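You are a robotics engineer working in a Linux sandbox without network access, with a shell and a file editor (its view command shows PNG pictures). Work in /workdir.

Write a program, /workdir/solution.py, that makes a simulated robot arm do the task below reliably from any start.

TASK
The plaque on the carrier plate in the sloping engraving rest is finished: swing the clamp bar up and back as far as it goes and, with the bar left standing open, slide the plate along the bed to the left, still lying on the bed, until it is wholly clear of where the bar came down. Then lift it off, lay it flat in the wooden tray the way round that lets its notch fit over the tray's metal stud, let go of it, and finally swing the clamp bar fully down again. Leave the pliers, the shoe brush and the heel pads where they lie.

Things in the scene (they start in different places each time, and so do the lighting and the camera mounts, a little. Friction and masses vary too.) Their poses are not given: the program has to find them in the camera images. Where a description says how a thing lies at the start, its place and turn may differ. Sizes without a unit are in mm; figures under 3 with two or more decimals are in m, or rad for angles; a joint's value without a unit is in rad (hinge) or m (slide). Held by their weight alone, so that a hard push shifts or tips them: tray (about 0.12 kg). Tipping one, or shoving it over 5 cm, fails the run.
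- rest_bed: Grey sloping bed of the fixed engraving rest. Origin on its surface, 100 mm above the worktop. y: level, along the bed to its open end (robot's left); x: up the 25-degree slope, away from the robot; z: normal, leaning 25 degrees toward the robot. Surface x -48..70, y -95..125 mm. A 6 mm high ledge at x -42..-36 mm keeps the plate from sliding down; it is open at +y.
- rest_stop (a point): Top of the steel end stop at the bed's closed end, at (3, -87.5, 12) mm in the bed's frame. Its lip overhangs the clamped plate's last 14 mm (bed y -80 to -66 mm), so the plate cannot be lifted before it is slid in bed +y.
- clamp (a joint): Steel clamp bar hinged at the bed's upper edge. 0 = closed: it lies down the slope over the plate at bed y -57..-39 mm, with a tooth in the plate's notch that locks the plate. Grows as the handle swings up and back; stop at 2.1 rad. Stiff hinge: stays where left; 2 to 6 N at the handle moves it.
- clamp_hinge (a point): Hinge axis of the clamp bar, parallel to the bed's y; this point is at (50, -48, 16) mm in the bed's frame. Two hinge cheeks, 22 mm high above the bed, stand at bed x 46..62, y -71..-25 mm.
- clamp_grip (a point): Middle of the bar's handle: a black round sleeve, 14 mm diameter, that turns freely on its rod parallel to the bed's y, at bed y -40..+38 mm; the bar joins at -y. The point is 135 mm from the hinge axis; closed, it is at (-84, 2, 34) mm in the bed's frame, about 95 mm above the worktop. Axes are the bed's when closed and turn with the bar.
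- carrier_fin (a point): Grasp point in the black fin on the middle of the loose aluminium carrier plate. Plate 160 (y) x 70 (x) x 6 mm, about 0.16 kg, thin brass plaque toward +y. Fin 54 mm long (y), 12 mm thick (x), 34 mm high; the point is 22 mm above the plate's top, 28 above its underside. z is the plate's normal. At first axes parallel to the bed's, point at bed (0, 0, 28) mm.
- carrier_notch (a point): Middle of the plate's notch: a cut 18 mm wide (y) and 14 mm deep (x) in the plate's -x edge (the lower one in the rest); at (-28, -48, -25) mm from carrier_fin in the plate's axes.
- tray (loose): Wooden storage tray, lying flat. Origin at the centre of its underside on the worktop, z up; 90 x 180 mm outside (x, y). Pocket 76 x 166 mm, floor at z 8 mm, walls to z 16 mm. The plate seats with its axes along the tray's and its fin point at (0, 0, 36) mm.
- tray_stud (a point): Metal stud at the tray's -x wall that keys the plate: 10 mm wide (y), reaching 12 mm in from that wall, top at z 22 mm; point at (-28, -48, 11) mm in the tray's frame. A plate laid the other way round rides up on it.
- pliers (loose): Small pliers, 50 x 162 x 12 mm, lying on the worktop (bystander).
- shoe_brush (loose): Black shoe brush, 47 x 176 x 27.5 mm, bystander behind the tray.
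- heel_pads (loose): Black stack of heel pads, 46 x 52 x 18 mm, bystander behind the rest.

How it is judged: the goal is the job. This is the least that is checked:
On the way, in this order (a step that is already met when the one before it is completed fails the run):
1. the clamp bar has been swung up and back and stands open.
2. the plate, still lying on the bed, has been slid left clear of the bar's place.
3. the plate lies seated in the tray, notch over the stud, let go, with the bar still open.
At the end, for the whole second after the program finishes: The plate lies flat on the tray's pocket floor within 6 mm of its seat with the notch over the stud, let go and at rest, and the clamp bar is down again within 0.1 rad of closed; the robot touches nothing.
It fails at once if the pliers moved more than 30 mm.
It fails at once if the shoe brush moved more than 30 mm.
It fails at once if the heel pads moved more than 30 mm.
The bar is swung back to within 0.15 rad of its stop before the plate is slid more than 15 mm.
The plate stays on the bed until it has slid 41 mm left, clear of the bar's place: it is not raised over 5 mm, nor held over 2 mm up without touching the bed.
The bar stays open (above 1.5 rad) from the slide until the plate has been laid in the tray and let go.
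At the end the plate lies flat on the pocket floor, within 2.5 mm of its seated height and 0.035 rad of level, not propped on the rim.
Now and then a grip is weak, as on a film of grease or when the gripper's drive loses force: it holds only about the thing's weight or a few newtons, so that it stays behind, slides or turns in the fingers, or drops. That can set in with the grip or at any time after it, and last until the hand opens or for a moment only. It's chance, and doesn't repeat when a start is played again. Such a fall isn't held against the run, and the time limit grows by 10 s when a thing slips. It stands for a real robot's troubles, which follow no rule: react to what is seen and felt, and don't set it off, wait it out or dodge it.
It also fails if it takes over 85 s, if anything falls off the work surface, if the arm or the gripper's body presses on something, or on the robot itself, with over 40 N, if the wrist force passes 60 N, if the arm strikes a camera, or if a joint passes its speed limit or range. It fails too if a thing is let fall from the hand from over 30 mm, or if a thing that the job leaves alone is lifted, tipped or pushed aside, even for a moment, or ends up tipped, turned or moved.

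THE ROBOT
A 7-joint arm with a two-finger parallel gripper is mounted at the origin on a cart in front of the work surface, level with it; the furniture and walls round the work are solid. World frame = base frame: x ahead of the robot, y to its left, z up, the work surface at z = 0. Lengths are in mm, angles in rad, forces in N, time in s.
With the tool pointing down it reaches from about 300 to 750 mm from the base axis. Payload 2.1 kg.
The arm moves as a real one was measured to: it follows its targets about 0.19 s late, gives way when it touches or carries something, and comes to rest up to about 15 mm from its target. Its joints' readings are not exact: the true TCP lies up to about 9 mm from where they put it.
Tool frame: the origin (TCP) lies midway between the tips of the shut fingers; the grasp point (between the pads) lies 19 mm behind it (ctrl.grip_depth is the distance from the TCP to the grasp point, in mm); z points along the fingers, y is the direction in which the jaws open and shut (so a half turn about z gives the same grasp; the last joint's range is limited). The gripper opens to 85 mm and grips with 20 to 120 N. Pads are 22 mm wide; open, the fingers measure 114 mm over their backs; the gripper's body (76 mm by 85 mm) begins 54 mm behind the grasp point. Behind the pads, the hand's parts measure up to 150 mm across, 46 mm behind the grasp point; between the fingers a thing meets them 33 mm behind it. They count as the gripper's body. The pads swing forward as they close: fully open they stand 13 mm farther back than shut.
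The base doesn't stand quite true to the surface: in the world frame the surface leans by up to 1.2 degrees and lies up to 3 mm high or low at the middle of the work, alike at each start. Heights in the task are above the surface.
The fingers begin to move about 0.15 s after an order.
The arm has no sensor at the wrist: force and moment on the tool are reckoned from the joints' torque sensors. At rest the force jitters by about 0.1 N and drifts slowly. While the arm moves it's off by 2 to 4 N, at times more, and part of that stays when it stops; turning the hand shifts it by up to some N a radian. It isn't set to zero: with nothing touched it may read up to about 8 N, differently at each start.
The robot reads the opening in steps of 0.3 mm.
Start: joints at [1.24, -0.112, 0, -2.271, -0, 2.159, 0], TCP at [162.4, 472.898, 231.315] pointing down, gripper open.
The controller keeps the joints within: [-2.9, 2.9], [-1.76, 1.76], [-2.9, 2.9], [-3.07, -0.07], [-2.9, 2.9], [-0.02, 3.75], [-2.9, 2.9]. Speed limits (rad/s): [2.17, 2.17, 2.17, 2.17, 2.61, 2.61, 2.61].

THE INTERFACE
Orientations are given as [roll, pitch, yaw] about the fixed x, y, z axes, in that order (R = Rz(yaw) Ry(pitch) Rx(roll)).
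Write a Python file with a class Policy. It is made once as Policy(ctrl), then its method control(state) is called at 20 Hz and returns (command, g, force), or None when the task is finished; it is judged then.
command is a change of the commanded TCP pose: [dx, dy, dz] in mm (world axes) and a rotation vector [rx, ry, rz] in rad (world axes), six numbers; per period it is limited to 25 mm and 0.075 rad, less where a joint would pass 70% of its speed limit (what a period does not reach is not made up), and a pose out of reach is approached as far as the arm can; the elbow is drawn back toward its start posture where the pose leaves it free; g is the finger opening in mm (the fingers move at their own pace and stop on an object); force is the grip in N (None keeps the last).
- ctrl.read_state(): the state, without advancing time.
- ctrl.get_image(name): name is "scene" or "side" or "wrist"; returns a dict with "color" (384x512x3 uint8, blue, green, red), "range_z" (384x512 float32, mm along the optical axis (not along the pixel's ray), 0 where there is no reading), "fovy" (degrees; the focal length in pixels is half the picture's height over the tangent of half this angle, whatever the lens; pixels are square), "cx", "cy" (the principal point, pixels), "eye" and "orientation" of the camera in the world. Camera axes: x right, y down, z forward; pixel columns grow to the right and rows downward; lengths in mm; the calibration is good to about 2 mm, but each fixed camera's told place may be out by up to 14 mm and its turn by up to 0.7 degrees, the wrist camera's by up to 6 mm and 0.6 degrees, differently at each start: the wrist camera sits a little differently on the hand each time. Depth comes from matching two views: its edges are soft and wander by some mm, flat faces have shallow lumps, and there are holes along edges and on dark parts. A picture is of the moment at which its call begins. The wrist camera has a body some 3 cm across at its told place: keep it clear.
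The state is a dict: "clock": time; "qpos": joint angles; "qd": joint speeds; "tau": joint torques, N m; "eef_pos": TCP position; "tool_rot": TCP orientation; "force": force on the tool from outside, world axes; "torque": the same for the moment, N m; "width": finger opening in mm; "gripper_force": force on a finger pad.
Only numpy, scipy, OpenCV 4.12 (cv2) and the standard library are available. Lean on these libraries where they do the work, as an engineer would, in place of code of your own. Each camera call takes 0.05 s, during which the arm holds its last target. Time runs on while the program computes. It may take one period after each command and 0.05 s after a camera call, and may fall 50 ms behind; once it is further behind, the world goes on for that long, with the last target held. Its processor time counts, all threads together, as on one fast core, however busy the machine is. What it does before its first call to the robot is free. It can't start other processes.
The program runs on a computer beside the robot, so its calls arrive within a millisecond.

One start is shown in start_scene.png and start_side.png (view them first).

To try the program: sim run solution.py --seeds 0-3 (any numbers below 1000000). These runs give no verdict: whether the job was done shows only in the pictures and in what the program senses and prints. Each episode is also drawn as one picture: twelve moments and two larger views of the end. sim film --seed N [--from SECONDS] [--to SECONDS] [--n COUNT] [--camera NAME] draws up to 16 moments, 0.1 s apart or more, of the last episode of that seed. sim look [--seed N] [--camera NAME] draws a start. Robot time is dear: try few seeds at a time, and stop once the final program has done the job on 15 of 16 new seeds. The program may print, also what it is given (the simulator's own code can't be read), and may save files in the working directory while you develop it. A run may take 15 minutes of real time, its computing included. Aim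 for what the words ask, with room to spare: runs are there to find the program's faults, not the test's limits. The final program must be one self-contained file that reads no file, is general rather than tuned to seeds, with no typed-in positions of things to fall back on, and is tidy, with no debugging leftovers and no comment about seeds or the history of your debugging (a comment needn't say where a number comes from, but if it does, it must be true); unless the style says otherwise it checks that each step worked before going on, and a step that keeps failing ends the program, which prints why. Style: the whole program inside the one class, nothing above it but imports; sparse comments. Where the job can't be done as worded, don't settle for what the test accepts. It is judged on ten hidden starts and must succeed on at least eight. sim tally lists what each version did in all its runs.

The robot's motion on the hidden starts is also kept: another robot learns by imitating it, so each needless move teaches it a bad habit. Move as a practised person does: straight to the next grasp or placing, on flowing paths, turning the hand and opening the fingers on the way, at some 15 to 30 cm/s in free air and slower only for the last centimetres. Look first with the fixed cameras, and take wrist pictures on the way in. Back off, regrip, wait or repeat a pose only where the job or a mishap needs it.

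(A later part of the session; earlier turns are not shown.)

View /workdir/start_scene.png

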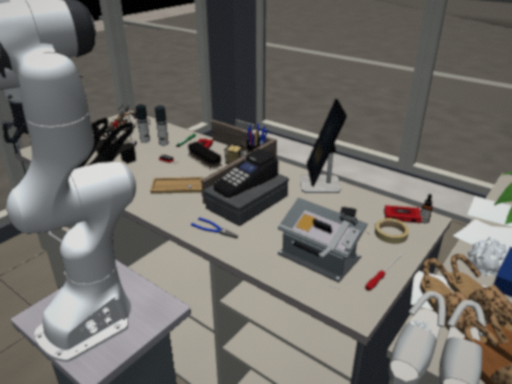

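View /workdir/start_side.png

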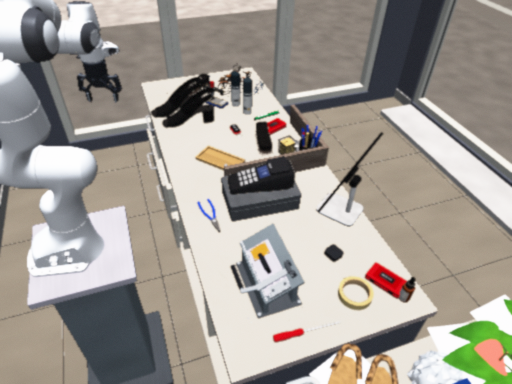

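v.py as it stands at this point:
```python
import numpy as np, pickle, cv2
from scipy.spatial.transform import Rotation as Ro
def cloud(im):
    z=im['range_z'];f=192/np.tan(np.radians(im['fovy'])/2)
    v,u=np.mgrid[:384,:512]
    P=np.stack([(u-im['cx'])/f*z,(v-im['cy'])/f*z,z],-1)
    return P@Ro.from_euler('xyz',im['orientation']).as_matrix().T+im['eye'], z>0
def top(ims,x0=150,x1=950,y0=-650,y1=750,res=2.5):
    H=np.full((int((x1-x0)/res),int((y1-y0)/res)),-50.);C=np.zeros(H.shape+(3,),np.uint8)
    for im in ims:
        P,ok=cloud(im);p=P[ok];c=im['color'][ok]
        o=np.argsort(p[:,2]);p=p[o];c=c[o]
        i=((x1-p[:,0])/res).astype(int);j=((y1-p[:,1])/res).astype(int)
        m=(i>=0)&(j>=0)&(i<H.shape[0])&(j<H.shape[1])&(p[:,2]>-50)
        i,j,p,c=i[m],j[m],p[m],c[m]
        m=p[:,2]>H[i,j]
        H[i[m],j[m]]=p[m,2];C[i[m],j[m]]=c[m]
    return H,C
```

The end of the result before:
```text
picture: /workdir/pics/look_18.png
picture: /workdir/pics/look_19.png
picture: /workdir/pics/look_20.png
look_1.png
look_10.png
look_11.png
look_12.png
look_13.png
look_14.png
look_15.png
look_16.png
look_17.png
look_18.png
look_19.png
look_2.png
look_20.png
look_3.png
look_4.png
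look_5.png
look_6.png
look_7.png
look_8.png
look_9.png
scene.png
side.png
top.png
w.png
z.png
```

```bash
cd /workdir; python3 -c "
import cv2,numpy as np
I=[cv2.imread('pics/look_%d.png'%i) for i in range(1,21)];print(I[0].shape)
I=[cv2.resize(i[100:340,150:400],None,fx=1.4,fy=1.4) for i in I]
cv2.imwrite('pics/z.png',np.vstack([np.hstack(I[i:i+5]) for i in range(0,20,5)]))"; rm pics/look*
```

View /workdir/pics/z.png

```text
(384, 512, 3)
```

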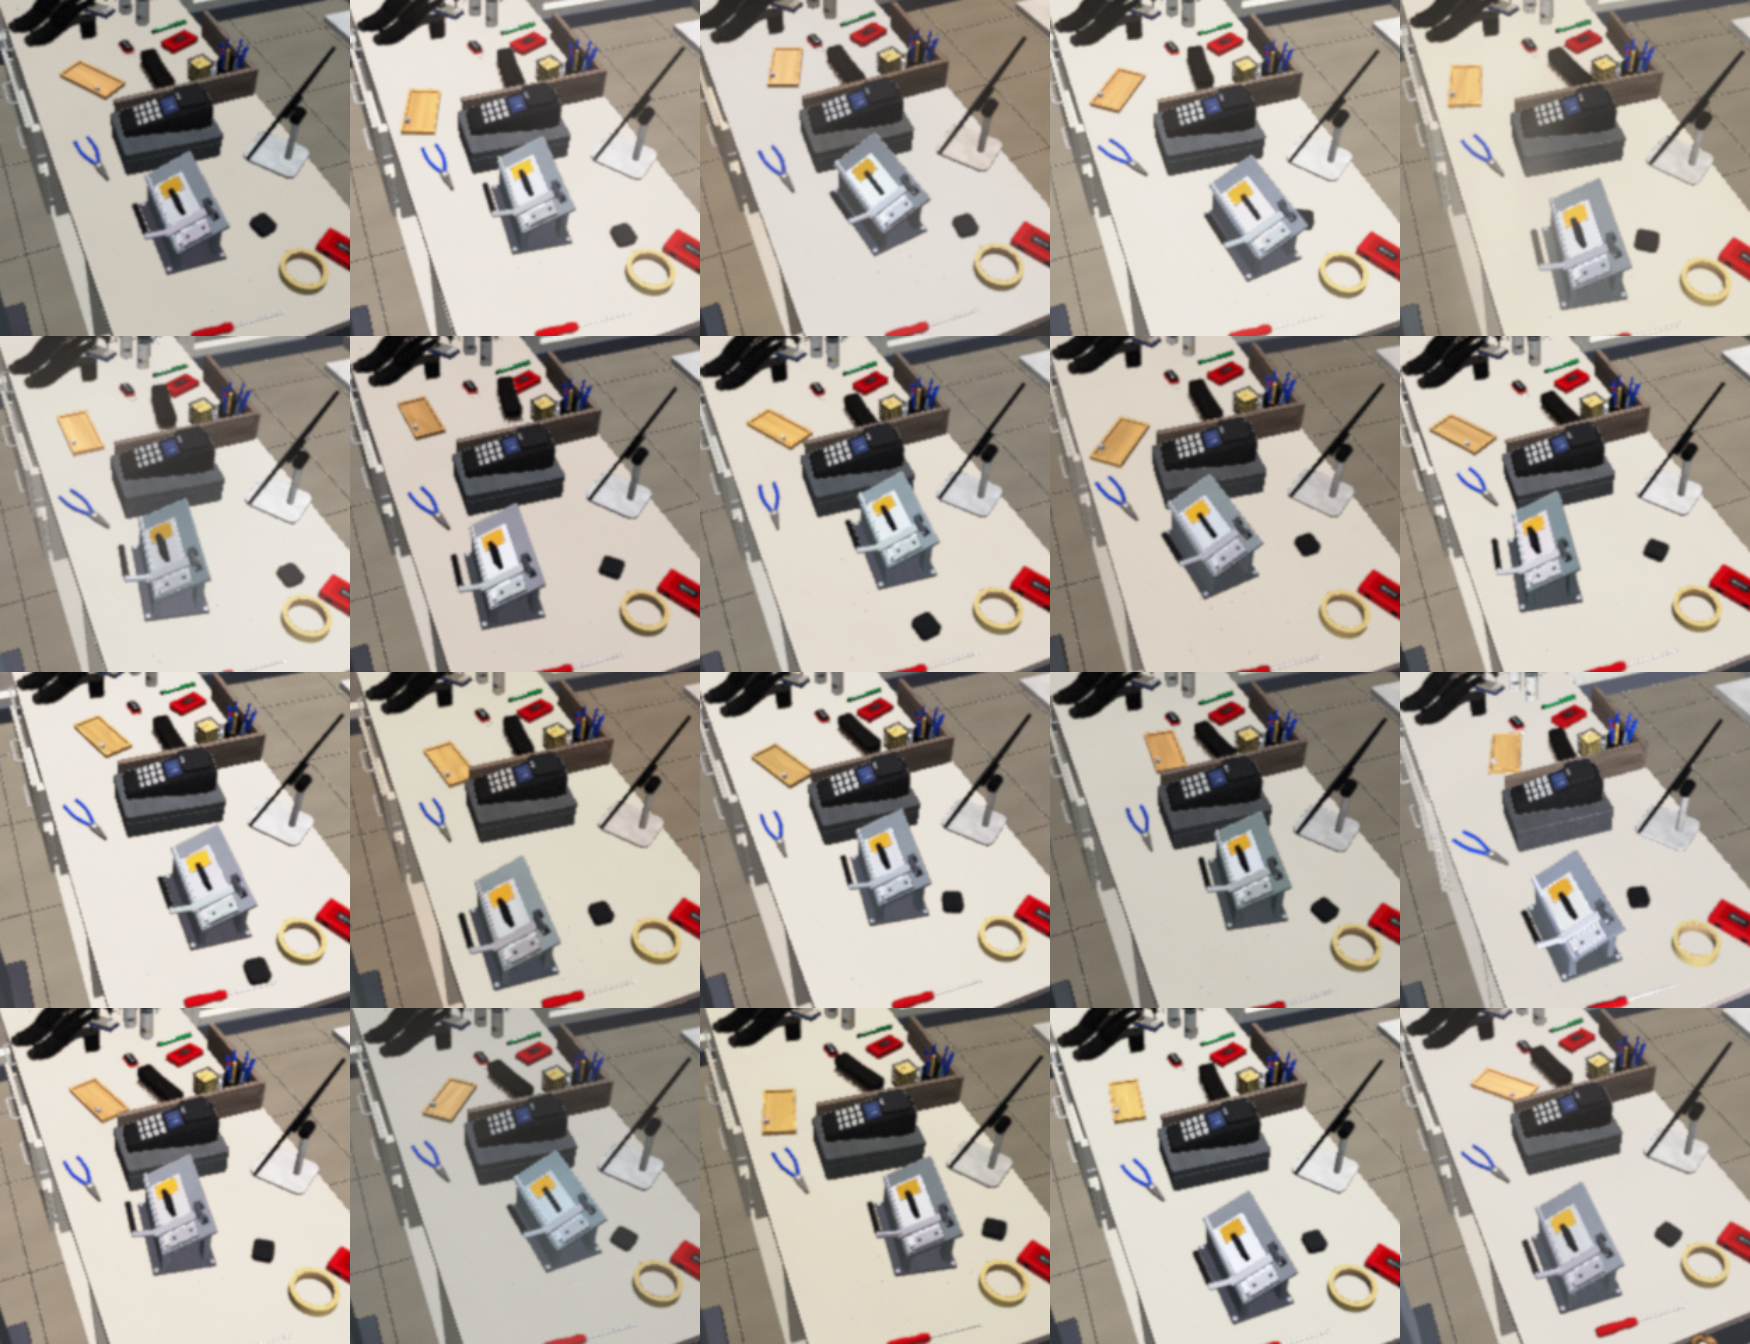

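```bash
cd /workdir; cat > coarse.py <<'E'
from v import *
def blobs(im):
    P,ok=cloud(im)
    m=ok&(abs(P[...,2])<35)&(P[...,0]>380)&(P[...,0]<800)&(abs(P[...,1])<500)
    p=P[m][::7];A=np.c_[p[:,:2],np.ones(len(p))];k=np.ones(len(p),bool)
    for t in (15,8,5,4):
        c=np.linalg.lstsq(A[k],p[k,2],rcond=None)[0];k=abs(A@c-p[:,2])<t
    h=P[...,2]-P[...,:2]@c[:2]-c[2]
    hsv=cv2.cvtColor(im['color'],cv2.COLOR_BGR2HSV)
    o=(hsv[...,0]>8)&(hsv[...,0]<32)&(hsv[...,1]>80)&(hsv[...,2]>70)&ok&(np.hypot(P[...,0],P[...,1])<800)&(h>-20)
    n,L,S,_=cv2.connectedComponentsWithStats(o.astype('u1'))
    out=[]
    for i in range(1,n):
        if S[i,4]>30: out.append((S[i,4],np.median(P[L==i],0),np.median(h[L==i]),np.median(hsv[L==i],0)))
    return out,P,ok,h,c
if __name__=='__main__':
  np.set_printoptions(precision=3,suppress=True)
  for k in range(6):
    d=pickle.load(open('d/start%d.pkl'%k,'rb'))
    for n in ('scene','side'):
        o,P,ok,h,c=blobs(d[n]);print(k,n,c)
        for b in o:
            print('    ',*b)
            if 80<b[2]<130:
                p=P[ok&(np.linalg.norm(P-b[1],axis=2)<130)&(h>70)]-b[1]
                ys=np.radians(np.arange(-40,41));sc=[]
                for y in ys:
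                    q=p@Ro.from_euler('ZY',[y,-np.radians(25)]).as_matrix()+[0,48,7]
                    sc.append(np.sum((abs(q[:,0]-11)<59)&(abs(q[:,1]-15)<110)&(abs(q[:,2]-4)<7)))
                print('      yaw',np.degrees(ys[np.argmax(sc)]))
E
python3 coarse.py
```

```text
0 scene [  0.019  -0.014 -12.793]
     588 [573.138 367.508   0.901] 7.833557589626194 [ 17.  107.  185.5]
     177 [ 561.585 -253.505  107.024] 105.39562607389534 [ 20. 154. 171.]
      yaw -3.0000000000000004
0 side [  0.014  -0.021 -18.739]
     591 [590.375 365.609 -12.635] 5.642166647645432 [ 19. 115. 237.]
     186 [ 577.243 -257.66    99.251] 104.79135807026728 [ 20.  189.5 211. ]
      yaw -8.0
1 scene [ 0.015  0.002 -1.064]
     620 [496.735 350.746  14.834] 8.147881206629048 [ 17. 114. 189.]
     138 [ 608.255 -175.932  110.164] 102.62094021313222 [ 19.  154.  217.5]
      yaw -17.0
     51 [ 686.874 -401.917   24.354] 16.164877469430557 [ 23.  86. 111.]
1 side [ 0.016 -0.002 -0.565]
     610 [513.73  351.976  14.891] 8.125955920911242 [ 21. 113. 244.]
     141 [ 631.059 -179.018  121.2  ] 111.29132346669664 [ 24. 182. 245.]
      yaw -8.0
2 scene [ 0.009 -0.002 -1.336]
     695 [561.685 337.054  10.403] 7.700190767506565 [ 18. 121. 188.]
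     184 [ 548.96  -159.453  107.297] 103.54052488823815 [ 18.  159.5 175. ]
      yaw 1.0
2 side [ 0.004 -0.011 -7.715]
     639 [562.093 326.702  -2.151] 6.681056819872537 [ 20. 125. 243.]
     168 [ 543.577 -168.748  103.404] 107.07654877059481 [ 19. 193. 219.]
      yaw 3.0000000000000004
3 scene [0.004 0.001 9.836]
     393 [440.289 379.417  19.513] 7.781199740117868 [ 15. 102. 194.]
     124 [ 585.365 -191.381  117.44 ] 105.68474644932581 [ 21. 136. 187.]
      yaw -18.0
3 side [-0.001 -0.004 -3.484]
     608 [424.217 408.34    3.639] 9.45461276723014 [ 16. 120. 226.]
     137 [ 593.116 -178.128  105.926] 109.53272999426045 [ 22. 182. 225.]
      yaw -17.0
4 scene [ 0.009 -0.015 -9.162]
     614 [550.985 313.241  -1.266] 7.945701592674087 [ 17. 106. 174.]
     168 [ 549.2   -231.113  103.356] 104.37966120939937 [ 20. 157. 194.]
      yaw -12.000000000000002
4 side [ 0.009 -0.005  0.095]
     567 [549.345 321.741  13.333] 9.997171274883637 [ 18. 116. 226.]
     172 [ 548.566 -232.827  114.314] 108.04886638858466 [ 23.  187.5 236. ]
      yaw -9.0
5 scene [ 0.005 -0.011 -2.32 ]
     544 [485.556 401.252   5.212] 9.37981952337083 [ 16. 107. 176.]
     171 [ 531.301 -261.307  107.478] 103.95812862225858 [ 19. 146. 178.]
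      yaw -14.999999999999998
5 side [-0.002 -0.004 -1.112]
     573 [486.53  407.008   2.901] 6.607299370499419 [ 17. 117. 233.]
     167 [ 538.709 -269.408  109.556] 110.48806013736342 [ 21. 172. 234.]
      yaw -14.0
```

```bash
cd /workdir; cat > ex.py <<'E'
import numpy as np, pickle
from scipy.spatial.transform import Rotation as Ro
class Policy:
    def __init__(s,ctrl):
        s.c=ctrl; s.log=[]; s.ims=[]; s.gen=None; s.g=85
    def control(s,st):
        s.st=st
        if s.gen is None:
            s.p=st['eef_pos'].copy(); s.R=Ro.from_euler('xyz',st['tool_rot']); s.gen=s.run()
        try: p,R=next(s.gen)
        except StopIteration:
            pickle.dump((s.log,s.ims),open('/workdir/d/ex.pkl','wb')); return None
        c=np.r_[p-s.p,(R*s.R.inv()).as_rotvec()]; s.p,s.R=p,R
        s.log.append((st,p,R.as_matrix()))
        return c,s.g,40
    def snap(s):
        st=s.c.read_state();s.ims.append((st,s.c.get_image('wrist')))
    def go(s,p,R,T,hold=0.8,snap=()):
        p0,R0=s.p,s.R;n=int(T*20);w=(R*R0.inv()).as_rotvec();p=np.array(p,float)
        for i in range(1,n+1):
            u=i/n;u=u*u*(3-2*u)
            if i in snap:s.snap()
            yield p0+u*(p-p0),Ro.from_rotvec(u*w)*R0
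        for i in range(int(hold*20)): yield p,R
        s.snap()
    def run(s):
        D=Ro.from_euler('xyz',[np.pi,0,np.pi/2])
        yield from s.go([560,370,200],D,2.2)
        yield from s.go([580,370,70],D,1.)
        yield from s.go([500,300,260],D,1.)
        B=Ro.from_euler('ZY',[-5,-25],degrees=True);o=np.array([567,-305,100.])
        s.g=45
        yield from s.go(o+B.apply([-60,0,170]),B*D,2.8,snap=(36,44,50))
        yield from s.go(o+B.apply([-84,0,80]),B*D,1.)
        yield from s.go(o+B.apply([0,0,80]),B*D,1.)
        s.g=0
        yield from s.go(o+B.apply([0,10,80]),B*D,.5)
        yield from s.go(o+B.apply([5,10,80]),B*D,.5)
        yield from s.go(o+B.apply([133,0,110]),B*D,1.2)
E
sim run ex.py --seeds 0; python3 -c "
from v import *
import pickle
log,ims=pickle.load(open('d/ex.pkl','rb'))
I=[i['color'] for s,i in ims]
cv2.imwrite('pics/z.png',np.vstack([np.hstack(I[i:i+3]) for i in range(0,12,3)]))
np.set_printoptions(precision=1,suppress=True,linewidth=200)
for st,p,R in log[::3]:
  print('%.2f'%st['clock'],p,st['eef_pos']-p,np.degrees((Ro.from_euler('xyz',st['tool_rot'])*Ro.from_matrix(R).inv()).as_rotvec()),st['force'],st['width'],st['qpos'])
for st,i in ims:
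  R=Ro.from_euler('xyz',st['tool_rot']);print(R.inv().apply(i['eye']-st['eef_pos']),(R.inv()*Ro.from_euler('xyz',i['orientation'])).as_euler('xyz',degrees=True))
"
```

View /workdir/pics/z.png

```text
seed 0: ran (20.3 s)
  peaks (forces smoothed over 0.04 s; joint_speed as a share of its limit): {'wrist_N': 1.75, 'joint_speed': 0.39}
seed 0 drawn, picture: /workdir/pics/film_7_0.png
1 run
0.00 [162.6 471.6 229.6] [-0.6  0.2  0. ] [-0.  0. -0.] [ 1.9  1.3 -2. ] 85.412 [ 1.2 -0.1  0.  -2.3 -0.   2.2  0. ]
0.15 [171.3 469.4 229. ] [-9.3  2.4  0.7] [-0.   0.  -0.4] [ 1.9  1.2 -2. ] 85.412 [ 1.2 -0.1  0.  -2.3  0.   2.2  0. ]
0.30 [189.  464.9 227.7] [-25.5   6.4   2. ] [-0.   0.  -1.4] [ 0.1 -0.4 -1.9] 84.888 [ 1.2 -0.1 -0.  -2.3  0.   2.2 -0. ]
0.45 [214.3 458.4 225.8] [-40.9   9.1   3.1] [-0.1  0.1 -2.3] [-0.7  0.8 -3.1] 84.888 [ 1.2 -0.1 -0.  -2.3 -0.   2.2 -0. ]
0.60 [245.7 450.4 223.4] [-52.    8.7   3.3] [-0.3  0.4 -3. ] [ 0.6  1.5 -3.8] 84.888 [ 1.2 -0.1 -0.  -2.3  0.   2.2 -0.1]
0.75 [281.6 441.2 220.8] [-60.1   7.9   3.6] [-0.3  0.6 -3.5] [ 0.6  2.9 -3.5] 84.888 [ 1.2 -0.1 -0.1 -2.3  0.   2.2 -0.2]
0.90 [320.5 431.2 217.9] [-65.8   8.3   4.6] [-0.2  0.6 -3.9] [ 0.6  2.7 -3.5] 84.888 [ 1.1 -0.1 -0.1 -2.2 -0.   2.2 -0.3]
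1.05 [361.  420.9 214.8] [-69.    8.5   5.4] [-0.2  0.5 -4. ] [ 0.3  2.2 -3.6] 84.888 [ 1.1 -0.  -0.1 -2.2 -0.   2.2 -0.4]
1.20 [401.5 410.5 211.8] [-69.3   7.7   5.8] [-0.3  0.1 -4. ] [ 1.1  2.9 -3.3] 84.888 [ 1.1  0.  -0.2 -2.2  0.   2.2 -0.5]
1.35 [440.4 400.6 208.9] [-66.7   6.5   5.9] [-0.4 -0.4 -3.8] [-0.5  0.6 -2.7] 84.888 [ 1.   0.1 -0.2 -2.1  0.   2.2 -0.6]
1.50 [476.3 391.4 206.2] [-62.3   6.1   5.3] [-0.2 -0.7 -3.6] [-0.2  3.5 -3. ] 84.888 [ 1.   0.1 -0.2 -2.   0.   2.2 -0.7]
1.65 [507.7 383.4 203.9] [-54.8   5.9   4.2] [ 0.1 -1.1 -3.3] [ 2.5  3.1 -4.7] 84.888 [ 0.9  0.2 -0.2 -2.   0.   2.2 -0.8]
1.80 [533.  376.9 202. ] [-45.9   3.9   2.6] [ 0.1 -1.2 -2.9] [ 0.3  0.7 -3.1] 84.888 [ 0.9  0.3 -0.2 -1.9  0.   2.2 -0.9]
1.95 [550.7 372.4 200.7] [-34.3   0.6   1.3] [-0.1 -1.2 -2.5] [ 0.7  3.6 -3.6] 84.888 [ 0.8  0.3 -0.2 -1.8  0.1  2.1 -0.9]
2.10 [559.4 370.2 200. ] [-19.8  -3.5  -0.1] [-0.3 -1.3 -1.8] [-1.4  1.7 -4.4] 84.888 [ 0.8  0.4 -0.2 -1.7  0.1  2.1 -1. ]
2.25 [560. 370. 200.] [-5.4 -6.3 -1.9] [-0.4 -1.3 -1.2] [-1.9  2.1 -2.9] 84.888 [ 0.8  0.4 -0.2 -1.7  0.1  2.1 -1. ]
2.40 [560. 370. 200.] [ 0.2 -5.6 -3.3] [-0.4 -1.2 -0.9] [-1.5  2.  -4.5] 84.888 [ 0.7  0.4 -0.2 -1.7  0.1  2.1 -1. ]
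2.55 [560. 370. 200.] [ 0.1 -3.1 -3.4] [-0.2 -1.  -0.8] [-0.6  1.2 -3.7] 84.888 [ 0.7  0.4 -0.2 -1.7  0.1  2.1 -1. ]
2.70 [560. 370. 200.] [-0.6 -1.2 -3.1] [-0.  -0.9 -0.7] [ 0.   1.2 -3.9] 84.888 [ 0.7  0.4 -0.2 -1.7  0.1  2.1 -1. ]
2.85 [560. 370. 200.] [-0.8 -0.7 -3.1] [ 0.1 -0.8 -0.6] [-0.1  0.7 -3.7] 84.888 [ 0.7  0.4 -0.2 -1.7  0.1  2.1 -1. ]
3.00 [560.1 370.  199.1] [-1.  -0.4 -2.3] [ 0.3 -0.7 -0.7] [ 0.5  1.2 -3.7] 84.888 [ 0.7  0.4 -0.1 -1.7  0.1  2.1 -1. ]
3.20 [562.1 370.  186.5] [-3.2  0.1 10.1] [ 0.5 -0.6 -0.7] [ 1.1  0.9 -3.8] 84.888 [ 0.7  0.4 -0.1 -1.7  0.1  2.1 -1. ]
3.35 [565.6 370.  163.4] [-7.4 -0.1 30.2] [ 0.4 -0.3 -0.7] [-0.2  1.1 -1.8] 84.888 [ 0.7  0.4 -0.1 -1.7  0.1  2.1 -1. ]
3.50 [570. 370. 135.] [-12.   -1.6  45.3] [ 0.   0.4 -0.8] [-2.4  3.5 -0.7] 84.888 [ 0.7  0.4 -0.1 -1.7  0.1  2.1 -1. ]
3.65 [574.4 370.  106.6] [-11.8  -1.6  49. ] [-0.2  0.5 -0.9] [-0.7  2.2 -2.8] 84.888 [ 0.7  0.5 -0.1 -1.7  0.1  2.1 -1. ]
3.80 [577.9 370.   83.5] [-10.5  -2.1  40.9] [-0.4  0.5 -1. ] [-0.8  0.9 -1.8] 84.888 [ 0.7  0.5 -0.1 -1.7  0.1  2.2 -1. ]
3.95 [579.9 370.   70.9] [-9.3 -3.2 23.9] [-0.5  0.6 -1. ] [-1.9  2.  -2.6] 84.888 [ 0.7  0.6 -0.1 -1.7  0.1  2.2 -1. ]
4.10 [580. 370.  70.] [-8.1 -4.4  3.7] [-0.6  0.7 -1. ] [-0.5  2.4 -3.6] 84.888 [ 0.6  0.6 -0.1 -1.7  0.1  2.3 -1. ]
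4.25 [580. 370.  70.] [-7.8 -4.5 -4.3] [-0.6  0.9 -1. ] [ 1.1  2.2 -2.9] 84.888 [ 0.6  0.6 -0.1 -1.7  0.1  2.3 -1. ]
4.40 [580. 370.  70.] [-6.6 -3.  -3.1] [-0.4  0.8 -1. ] [-0.9  1.5 -4.6] 84.888 [ 0.6  0.6 -0.1 -1.7  0.1  2.3 -1. ]
4.55 [580. 370.  70.] [-5.7 -1.7 -1.8] [-0.2  0.7 -1. ] [-0.3  1.3 -3.1] 84.888 [ 0.6  0.6 -0.1 -1.7  0.1  2.3 -1. ]
4.70 [580. 370.  70.] [-5.8 -1.5 -1.7] [-0.1  0.7 -1. ] [-0.8  1.4 -3.1] 84.888 [ 0.6  0.6 -0.1 -1.7  0.1  2.3 -1. ]
4.85 [579.4 369.5  71.4] [-5.2 -1.1 -3.2] [-0.1  0.7 -0.9] [-0.8  1.1 -3.3] 84.888 [ 0.6  0.6 -0.1 -1.7  0.1  2.3 -1. ]
5.05 [571.7 362.7  89.8] [  2.6   5.5 -21.7] [-0.1  0.8 -0.8] [-1.   1.3 -3.5] 84.888 [ 0.6  0.6 -0.1 -1.7  0.1  2.3 -1. ]
5.20 [557.5 350.3 123.5] [ 18.2  17.9 -52.2] [ 0.   0.5 -0.8] [-1.9  1.  -4. ] 84.888 [ 0.6  0.6 -0.1 -1.7  0.1  2.3 -1. ]
5.35 [540. 335. 165.] [ 35.5  30.2 -75. ] [ 0.4 -0.2 -0.8] [-0.4  3.1 -4.5] 84.888 [ 0.6  0.6 -0.1 -1.7  0.1  2.3 -1. ]
5.50 [522.5 319.7 206.5] [ 43.   35.3 -78.8] [ 0.5 -0.3 -0.9] [ 0.4  2.4 -5.5] 84.888 [ 0.6  0.5 -0.1 -1.7  0.   2.2 -1. ]
5.65 [508.3 307.3 240.2] [ 40.6  33.3 -64.3] [ 0.7 -0.2 -1. ] [-0.7  1.4 -2.9] 84.888 [ 0.6  0.4 -0.1 -1.8  0.   2.2 -1. ]
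5.80 [500.6 300.5 258.6] [ 29.4  24.8 -37.8] [ 0.8 -0.2 -1.1] [-1.6  2.8 -3.1] 84.888 [ 0.6  0.2 -0.1 -1.8  0.   2.1 -1. ]
5.95 [500. 300. 260.] [14.4 13.2 -8.3] [ 1.  -0.2 -1.1] [ 0.   0.9 -2.6] 84.888 [ 0.6  0.2 -0.1 -1.9  0.   2.1 -1. ]
6.10 [500. 300. 260.] [6.3 7.6 3. ] [ 1.2 -0.3 -1.1] [-0.7  3.9 -3.8] 84.888 [ 0.6  0.1 -0.1 -1.9  0.   2.  -1. ]
6.25 [500. 300. 260.] [3.  5.8 0.2] [ 1.  -0.  -1.1] [ 0.4  2.1 -3.9] 84.888 [ 0.6  0.1 -0.1 -1.9  0.   2.  -1. ]
6.40 [500. 300. 260.] [ 1.2  5.  -2.2] [ 0.8  0.2 -1. ] [ 0.9  2.6 -2.9] 84.888 [ 0.6  0.1 -0.1 -1.9  0.   2.  -1. ]
6.55 [500. 300. 260.] [ 1.1  4.9 -2.4] [ 0.8  0.3 -1. ] [ 0.6  2.6 -2.6] 84.888 [ 0.6  0.1 -0.1 -1.9  0.   2.  -1. ]
6.70 [499.9 299.4 260. ] [ 1.2  5.4 -2.4] [ 0.8  0.3 -1. ] [ 0.7  3.  -2.6] 84.888 [ 0.6  0.1 -0.1 -1.9  0.   2.  -1. ]
6.90 [499.1 291.3 259.5] [ 2.1 13.4 -2. ] [ 0.8  0.6 -0.9] [ 0.3  3.1 -2.1] 84.888 [ 0.6  0.1 -0.1 -1.9  0.   2.  -1. ]
7.05 [497.5 274.5 258.7] [ 4.3 27.6 -2.1] [ 0.7  1.4 -0.9] [-0.7  2.8 -2.9] 65.762 [ 0.6  0.1 -0.1 -1.9  0.   2.  -1. ]
7.20 [495.  249.9 257.4] [ 6.2 41.4 -3.4] [ 0.3  2.6 -0.7] [ 0.5  5.4 -3.2] 45.32600000000001 [ 0.6  0.1 -0.1 -1.9  0.   2.  -1. ]
7.35 [492.  218.8 255.7] [ 9.2 53.4 -3.3] [ 0.1  3.3 -0.6] [-0.3  2.1 -3.1] 45.06400000000001 [ 0.6  0.1 -0.1 -2.   0.   2.1 -1.1]
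7.50 [488.4 182.2 253.8] [12.2 62.3 -2.3] [ 0.1  3.8 -0.6] [ 1.1  4.5 -1.6] 45.06400000000001 [ 0.5  0.  -0.1 -2.1 -0.   2.1 -1.1]
7.65 [484.3 141.3 251.6] [14.4 68.3 -1.3] [ 0.1  4.1 -0.6] [ 0.8  2.6 -2.8] 45.06400000000001 [ 0.5 -0.  -0.1 -2.1 -0.   2.1 -1.1]
7.80 [479.9  97.  249.3] [15.7 72.3 -0.5] [ 0.1  4.4 -0.6] [-0.4  2.6 -2.8] 45.06400000000001 [ 0.5 -0.1 -0.1 -2.2 -0.1  2.2 -1.2]
7.95 [475.3  50.5 246.9] [16.2 74.5 -0.2] [ 0.1  4.7 -0.6] [-1.9  2.6 -2.1] 45.06400000000001 [ 0.4 -0.2 -0.1 -2.3 -0.1  2.2 -1.2]
8.10 [470.6   3.  244.4] [15.8 75.  -0.1] [ 0.2  4.8 -0.7] [ 0.7  3.5 -3.2] 45.06400000000001 [ 0.4 -0.2 -0.2 -2.4 -0.1  2.3 -1.3]
8.25 [465.9 -44.5 241.9] [14.7 74.1 -0.1] [ 0.3  4.9 -0.7] [-1.3  1.4 -2.2] 45.06400000000001 [ 0.3 -0.3 -0.2 -2.5 -0.1  2.4 -1.3]
8.40 [461.3 -91.  239.4] [12.9 72.1 -0.2] [ 0.5  4.8 -0.7] [-1.6  3.9 -2.8] 45.06400000000001 [ 0.2 -0.3 -0.3 -2.5 -0.2  2.4 -1.4]
8.60 [ 457.  -135.3  237.1] [ 8.6 54.2 -1.1] [ 0.8  4.  -0.7] [ 0.8 -0.9 -4.1] 45.06400000000001 [ 0.2 -0.4 -0.4 -2.6 -0.2  2.5 -1.6]
8.75 [ 452.9 -176.2  234.9] [ 6.8 60.1 -0.7] [ 0.8  4.2 -0.6] [ 1.   4.1 -3.8] 45.06400000000001 [ 0.1 -0.4 -0.4 -2.6 -0.2  2.5 -1.6]
8.90 [ 449.3 -212.8  233. ] [ 5.9 60.6  0.1] [ 0.4  4.  -0.3] [ 0.1  1.7 -3.8] 45.06400000000001 [ 0.1 -0.4 -0.5 -2.6 -0.2  2.6 -1.7]
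9.10 [ 446.2 -243.9  231.4] [-0.5 43.8  0.9] [ 0.5  3.  -0.2] [-0.5  1.1 -4.2] 45.06400000000001 [ 0.1 -0.4 -0.5 -2.6 -0.1  2.6 -1.9]
9.25 [ 443.8 -268.5  230.1] [-2.8 46.   0.4] [ 0.9  2.7 -0. ] [-0.3  2.4 -1.8] 45.06400000000001 [ 0.1 -0.4 -0.6 -2.6 -0.1  2.6 -1.9]
9.45 [ 442.1 -285.3  229.2] [-4.9 33.2 -1.4] [1.2 1.9 0. ] [-1.3  1.4 -3.2] 45.06400000000001 [ 0.1 -0.4 -0.7 -2.6 -0.   2.7 -2.1]
9.60 [ 441.3 -293.4  228.7] [-5.  25.9 -1.8] [ 1.2  1.5 -0. ] [-0.9  1.1 -2.4] 45.06400000000001 [ 0.1 -0.3 -0.7 -2.6  0.   2.7 -2.1]
9.75 [ 441.3 -294.   228.7] [-5.1 15.2 -2.4] [ 1.2  1.1 -0. ] [ 0.1 -0.  -3.2] 45.06400000000001 [ 0.1 -0.3 -0.7 -2.6  0.1  2.7 -2.2]
9.90 [ 441.3 -294.   228.7] [-5.4  9.5 -3.3] [ 1.2  1.  -0.1] [ 0.1  0.9 -1. ] 45.06400000000001 [ 0.  -0.3 -0.7 -2.6  0.1  2.7 -2.2]
10.05 [ 441.3 -294.   228.7] [-5.6  7.9 -3.8] [ 1.2  1.  -0.1] [-0.7  0.6 -1.2] 45.06400000000001 [ 0.  -0.3 -0.7 -2.6  0.1  2.7 -2.2]
10.20 [ 441.3 -294.   228.7] [-5.3  8.2 -3.7] [ 1.2  0.9 -0.1] [-0.2  0.8 -1.2] 45.06400000000001 [ 0.  -0.3 -0.7 -2.6  0.1  2.7 -2.2]
10.35 [ 441.3 -294.   228.7] [-5.1  8.3 -3.5] [ 1.2  0.9 -0.1] [-0.   0.4 -1.1] 45.06400000000001 [-0.  -0.3 -0.6 -2.6  0.1  2.7 -2.3]
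10.50 [ 441.4 -294.   228.1] [-5.2  8.2 -2.8] [ 1.1  0.9 -0.1] [-0.   1.  -1.2] 45.06400000000001 [-0.  -0.3 -0.6 -2.6  0.2  2.7 -2.3]
10.70 [ 442.9 -294.1  219.2] [-6.8  8.1  5.9] [ 1.1  0.9 -0.1] [ 0.3  0.9 -0.8] 45.06400000000001 [-0.  -0.3 -0.6 -2.6  0.2  2.7 -2.3]
10.85 [ 445.8 -294.4  202.9] [-8.9  8.7 20. ] [ 1.3  0.7 -0.1] [-0.6  2.   0.4] 45.06400000000001 [-0.1 -0.3 -0.6 -2.6  0.2  2.7 -2.3]
11.00 [ 449.4 -294.7  182.9] [-9.9  7.9 31.5] [ 1.5  0.4 -0.1] [ 0.6  2.5 -3.2] 45.06400000000001 [-0.1 -0.2 -0.6 -2.6  0.3  2.7 -2.3]
11.15 [ 452.9 -295.   162.8] [-10.9   6.5  34.9] [ 1.6  0.3 -0.2] [-1.2  1.2 -2.8] 45.06400000000001 [-0.  -0.2 -0.6 -2.6  0.4  2.7 -2.4]
11.30 [ 455.8 -295.3  146.5] [-10.7   8.   29.9] [ 1.8  0.2 -0.2] [-1.4  2.  -2.5] 45.06400000000001 [-0.  -0.1 -0.6 -2.6  0.5  2.8 -2.5]
11.45 [ 457.4 -295.4  137.7] [-11.1   9.9  17.5] [ 1.9  0.4 -0.1] [ 0.4  1.9 -3.5] 45.06400000000001 [-0.  -0.1 -0.6 -2.6  0.6  2.8 -2.6]
11.60 [ 457.5 -295.4  137. ] [-9.3  9.8  3.2] [ 1.7  0.7 -0. ] [-0.6  2.3 -1.9] 45.06400000000001 [-0.  -0.  -0.6 -2.5  0.7  2.8 -2.7]
11.75 [ 457.5 -295.4  137. ] [-6.  10.1 -3.4] [1.4 1.  0.1] [ 0.8  1.4 -2.7] 45.06400000000001 [-0.   0.  -0.5 -2.5  0.7  2.8 -2.7]
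11.90 [ 457.5 -295.4  137. ] [-4.5  9.7 -4. ] [1.3 1.1 0.1] [ 1.9  1.8 -3.3] 45.06400000000001 [-0.   0.  -0.5 -2.5  0.7  2.8 -2.7]
12.05 [ 457.5 -295.4  137. ] [-4.5  8.3 -3.5] [1.3 1.  0. ] [ 1.3  1.5 -3.9] 45.06400000000001 [-0.1  0.  -0.5 -2.5  0.7  2.8 -2.7]
12.20 [ 457.5 -295.4  137. ] [-4.8  7.7 -3.5] [1.3 1.  0. ] [ 1.6  1.9 -3.8] 45.06400000000001 [-0.1  0.  -0.5 -2.5  0.7  2.8 -2.7]
12.35 [ 458.  -295.5  137.3] [-5.3  7.9 -3.8] [1.3 1.  0. ] [ 1.   2.4 -3.4] 45.06400000000001 [-0.1  0.  -0.4 -2.5  0.7  2.8 -2.7]
12.55 [ 465.4 -296.1  140.7] [-12.5   8.7  -7.3] [1.3 1.  0. ] [ 1.1  2.3 -3.5] 45.06400000000001 [-0.2  0.  -0.4 -2.5  0.7  2.8 -2.7]
12.70 [ 478.8 -297.3  147. ] [-23.1   9.6 -11.4] [1.2 0.8 0.2] [ 0.2  2.5 -3.9] 45.06400000000001 [-0.2  0.  -0.4 -2.5  0.7  2.8 -2.7]
12.85 [ 495.4 -298.7  154.8] [-30.    9.8 -12.6] [0.8 0.1 0.3] [-0.3  2.  -2.7] 45.06400000000001 [-0.2  0.  -0.4 -2.5  0.7  2.8 -2.7]
13.00 [ 512.  -300.2  162.5] [-31.6   8.9 -11.7] [ 0.1 -0.2  0.2] [ 0.4  2.3 -2.3] 45.06400000000001 [-0.2  0.  -0.3 -2.5  0.7  2.8 -2.7]
13.15 [ 525.4 -301.4  168.8] [-27.8   9.   -9.9] [-0.1 -0.4  0.2] [ 0.3  2.3 -3.5] 45.06400000000001 [-0.2  0.1 -0.3 -2.4  0.7  2.8 -2.6]
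13.30 [ 532.8 -302.   172.2] [-19.2   8.3  -6.4] [-0.1 -0.4  0.2] [-1.  -0.1 -3.5] 45.06400000000001 [-0.2  0.1 -0.3 -2.4  0.6  2.8 -2.6]
13.45 [ 533.3 -302.1  172.5] [-8.1  6.8 -2.1] [-0.1 -0.4  0.2] [-2.5  3.5 -2.6] 45.06400000000001 [-0.2  0.1 -0.3 -2.3  0.6  2.8 -2.5]
13.60 [ 533.3 -302.1  172.5] [-3.2  5.4 -1.2] [-0.1 -0.4  0.1] [-0.8  2.3 -2.5] 45.06400000000001 [-0.3  0.1 -0.3 -2.3  0.6  2.8 -2.5]
13.75 [ 533.3 -302.1  172.5] [-3.1  4.6 -2.1] [-0.1 -0.3  0.1] [ 0.1  1.7 -3.5] 45.06400000000001 [-0.3  0.1 -0.2 -2.3  0.6  2.8 -2.5]
13.90 [ 533.3 -302.1  172.5] [-3.4  4.2 -2.4] [-0.1 -0.2  0. ] [-0.4  2.6 -2.7] 45.06400000000001 [-0.3  0.1 -0.2 -2.3  0.6  2.8 -2.5]
14.05 [ 533.3 -302.1  172.5] [-3.5  4.2 -2.7] [-0.1 -0.2  0.1] [-0.6  2.8 -2.8] 45.06400000000001 [-0.3  0.1 -0.2 -2.3  0.6  2.8 -2.5]
14.20 [ 533.3 -301.8  172.5] [-3.4  4.1 -2.8] [-0.  -0.2  0.1] [-0.8  2.6 -2.6] 45.06400000000001 [-0.3  0.1 -0.2 -2.3  0.6  2.8 -2.5]
14.40 [ 533.6 -298.5  172.5] [-3.7  1.  -3. ] [ 0.  -0.1  0.1] [-0.8  2.2 -2.5] 45.06400000000001 [-0.3  0.1 -0.2 -2.3  0.6  2.8 -2.5]
14.55 [ 534.  -294.2  172.5] [-3.6 -2.2 -3.1] [ 0.1 -0.1  0.1] [-1.6  1.4 -2.7] 24.104000000000003 [-0.4  0.1 -0.2 -2.3  0.6  2.8 -2.5]
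14.70 [ 534.2 -292.1  172.5] [-2.  -1.1 -3.3] [ 0.2 -0.   0.2] [-0.5  1.8 -4.3] 1.834 [-0.4  0.1 -0.2 -2.3  0.6  2.8 -2.5]
14.85 [ 534.2 -292.1  172.5] [-0.1  2.6 -3.4] [0.4 0.  0.3] [ 0.1  1.3 -3.5] 0.0 [-0.4  0.1 -0.1 -2.3  0.6  2.8 -2.5]
15.00 [ 534.2 -292.1  172.5] [ 0.5  3.8 -3.6] [0.4 0.  0.3] [ 0.1  1.3 -3.4] 0.0 [-0.4  0.1 -0.1 -2.3  0.6  2.8 -2.5]
15.15 [ 534.2 -292.1  172.5] [ 0.3  3.4 -3.6] [0.4 0.  0.3] [-0.7  0.9 -3. ] 0.0 [-0.4  0.1 -0.1 -2.3  0.6  2.8 -2.5]
15.30 [ 534.2 -292.1  172.5] [ 0.   3.  -3.7] [0.5 0.1 0.3] [-0.2  0.6 -2.6] 0.0 [-0.4  0.1 -0.1 -2.3  0.6  2.8 -2.5]
15.45 [ 534.2 -292.1  172.5] [ 0.   3.1 -3.8] [0.5 0.1 0.3] [-0.4  0.8 -2.8] 0.0 [-0.4  0.1 -0.1 -2.3  0.6  2.8 -2.5]
15.65 [ 534.7 -292.1  172.7] [-0.4  3.3 -4. ] [0.5 0.1 0.3] [ 0.   0.4 -3.1] 0.0 [-0.4  0.1 -0.1 -2.3  0.6  2.8 -2.5]
15.80 [ 536.4 -292.3  173.6] [-2.2  3.5 -4.9] [0.5 0.1 0.3] [ 0.   0.7 -3.1] 0.0 [-0.4  0.1 -0.1 -2.3  0.6  2.8 -2.5]
15.95 [ 538.2 -292.4  174.4] [-3.8  4.  -5.8] [0.5 0.2 0.3] [-0.3  1.4 -3. ] 0.0 [-0.4  0.1 -0.1 -2.3  0.6  2.8 -2.5]
16.10 [ 538.7 -292.5  174.6] [-3.9  4.7 -6. ] [0.5 0.2 0.3] [-0.3  1.8 -3.1] 0.0 [-0.4  0.1 -0.1 -2.3  0.5  2.8 -2.5]
16.25 [ 538.7 -292.5  174.6] [-3.1  5.  -5.4] [0.5 0.2 0.3] [-0.5  1.6 -2.4] 0.0 [-0.4  0.1 -0.1 -2.3  0.5  2.8 -2.5]
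16.40 [ 538.7 -292.5  174.6] [-2.8  4.9 -5.1] [0.5 0.2 0.3] [-1.2  1.6 -2.6] 0.0 [-0.4  0.1 -0.1 -2.3  0.5  2.8 -2.5]
16.55 [ 538.7 -292.5  174.6] [-2.9  4.8 -5.2] [0.5 0.2 0.3] [-0.7  1.9 -2.7] 0.0 [-0.5  0.1 -0.1 -2.3  0.5  2.8 -2.5]
16.70 [ 538.7 -292.5  174.6] [-2.9  4.7 -5.2] [0.5 0.2 0.3] [-0.9  2.  -2.8] 0.0 [-0.5  0.1 -0.  -2.3  0.5  2.8 -2.5]
16.85 [ 538.7 -292.5  174.6] [-2.9  4.8 -5.2] [0.5 0.2 0.3] [-0.8  2.  -2.8] 0.0 [-0.5  0.1 -0.  -2.3  0.5  2.8 -2.5]
17.05 [ 543.1 -293.3  178.1] [-7.3  5.6 -8.7] [0.5 0.2 0.3] [-0.6  1.7 -2.9] 0.0 [-0.5  0.1 -0.  -2.3  0.5  2.8 -2.5]
17.20 [ 554.7 -295.5  187.3] [-17.7   7.2 -16.6] [0.4 0.2 0.2] [-1.3  2.  -4.2] 0.0 [-0.5  0.1 -0.  -2.3  0.5  2.8 -2.5]
17.35 [ 571.  -298.5  200.3] [-27.5   8.8 -22.3] [-0.  -0.   0.2] [-0.5  0.8 -3.8] 0.0 [-0.5  0.1 -0.  -2.3  0.5  2.8 -2.4]
17.50 [ 589.7 -302.   215.3] [-34.   11.  -24.4] [-0.1 -0.2  0.2] [-1.3 -0.8 -5.4] 0.0 [-0.5  0.1 -0.  -2.3  0.5  2.7 -2.4]
17.65 [ 608.5 -305.5  230.2] [-36.2  11.6 -23.8] [-0.  -0.3  0.2] [-1.4  0.6 -5.5] 0.0 [-0.5  0.1 -0.  -2.2  0.4  2.7 -2.3]
17.80 [ 624.8 -308.5  243.2] [-34.4  11.  -21.2] [ 0.  -0.4  0.2] [-1.1  3.1 -2.7] 0.0 [-0.5  0.1 -0.  -2.1  0.4  2.7 -2.3]
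17.95 [ 636.4 -310.6  252.4] [-28.4   9.3 -16.4] [ 0.1 -0.4  0.2] [ 0.8  1.7 -1.7] 0.0 [-0.5  0.2 -0.  -2.1  0.4  2.6 -2.3]
18.10 [ 640.8 -311.5  255.9] [-17.8   6.9  -8.9] [ 0.2 -0.5  0.2] [-0.1  1.8 -2. ] 0.0 [-0.5  0.2 -0.  -2.   0.3  2.6 -2.2]
18.25 [ 640.8 -311.5  255.9] [-7.8  4.7 -2.8] [ 0.2 -0.5  0.2] [-1.3  1.  -3.8] 0.0 [-0.5  0.2 -0.  -1.9  0.3  2.6 -2.2]
18.40 [ 640.8 -311.5  255.9] [-3.9  3.8 -2.1] [ 0.2 -0.5  0.2] [-0.1 -0.3 -3.4] 0.0 [-0.5  0.2 -0.  -1.9  0.3  2.6 -2.2]
18.55 [ 640.8 -311.5  255.9] [-3.3  3.9 -3.2] [ 0.2 -0.4  0.2] [ 0.1  0.2 -2. ] 0.0 [-0.5  0.2 -0.  -1.9  0.3  2.6 -2.2]
18.70 [ 640.8 -311.5  255.9] [-3.   4.5 -3.4] [ 0.2 -0.4  0.2] [-0.2  0.3 -2.6] 0.0 [-0.5  0.2 -0.  -1.9  0.3  2.6 -2.2]
18.85 [ 640.8 -311.5  255.9] [-2.7  5.1 -3.4] [ 0.2 -0.4  0.2] [-0.3  0.4 -2.9] 0.0 [-0.5  0.2 -0.  -1.9  0.3  2.6 -2.2]
[ -79.4    8.9 -142.4] [-18.1  -0.  -89.9]
[ -79.4    8.9 -142.4] [-18.1  -0.  -89.9]
[ -79.5    8.9 -142.4] [-18.1  -0.  -89.9]
[ -79.5    8.9 -142.4] [-18.1  -0.  -89.9]
[ -79.5    8.9 -142.4] [-18.1  -0.  -89.9]
[ -79.5    8.9 -142.4] [-18.1  -0.  -89.9]
[ -79.5    8.9 -142.4] [-18.1  -0.  -89.9]
[ -79.5    8.9 -142.4] [-18.1  -0.  -89.9]
[ -79.5    8.9 -142.4] [-18.1  -0.  -89.9]
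[ -79.4    8.9 -142.4] [-18.1  -0.  -89.9]
[ -79.5    8.9 -142.4] [-18.1  -0.  -89.9]
[ -79.5    8.9 -142.4] [-18.1  -0.  -89.9]
```

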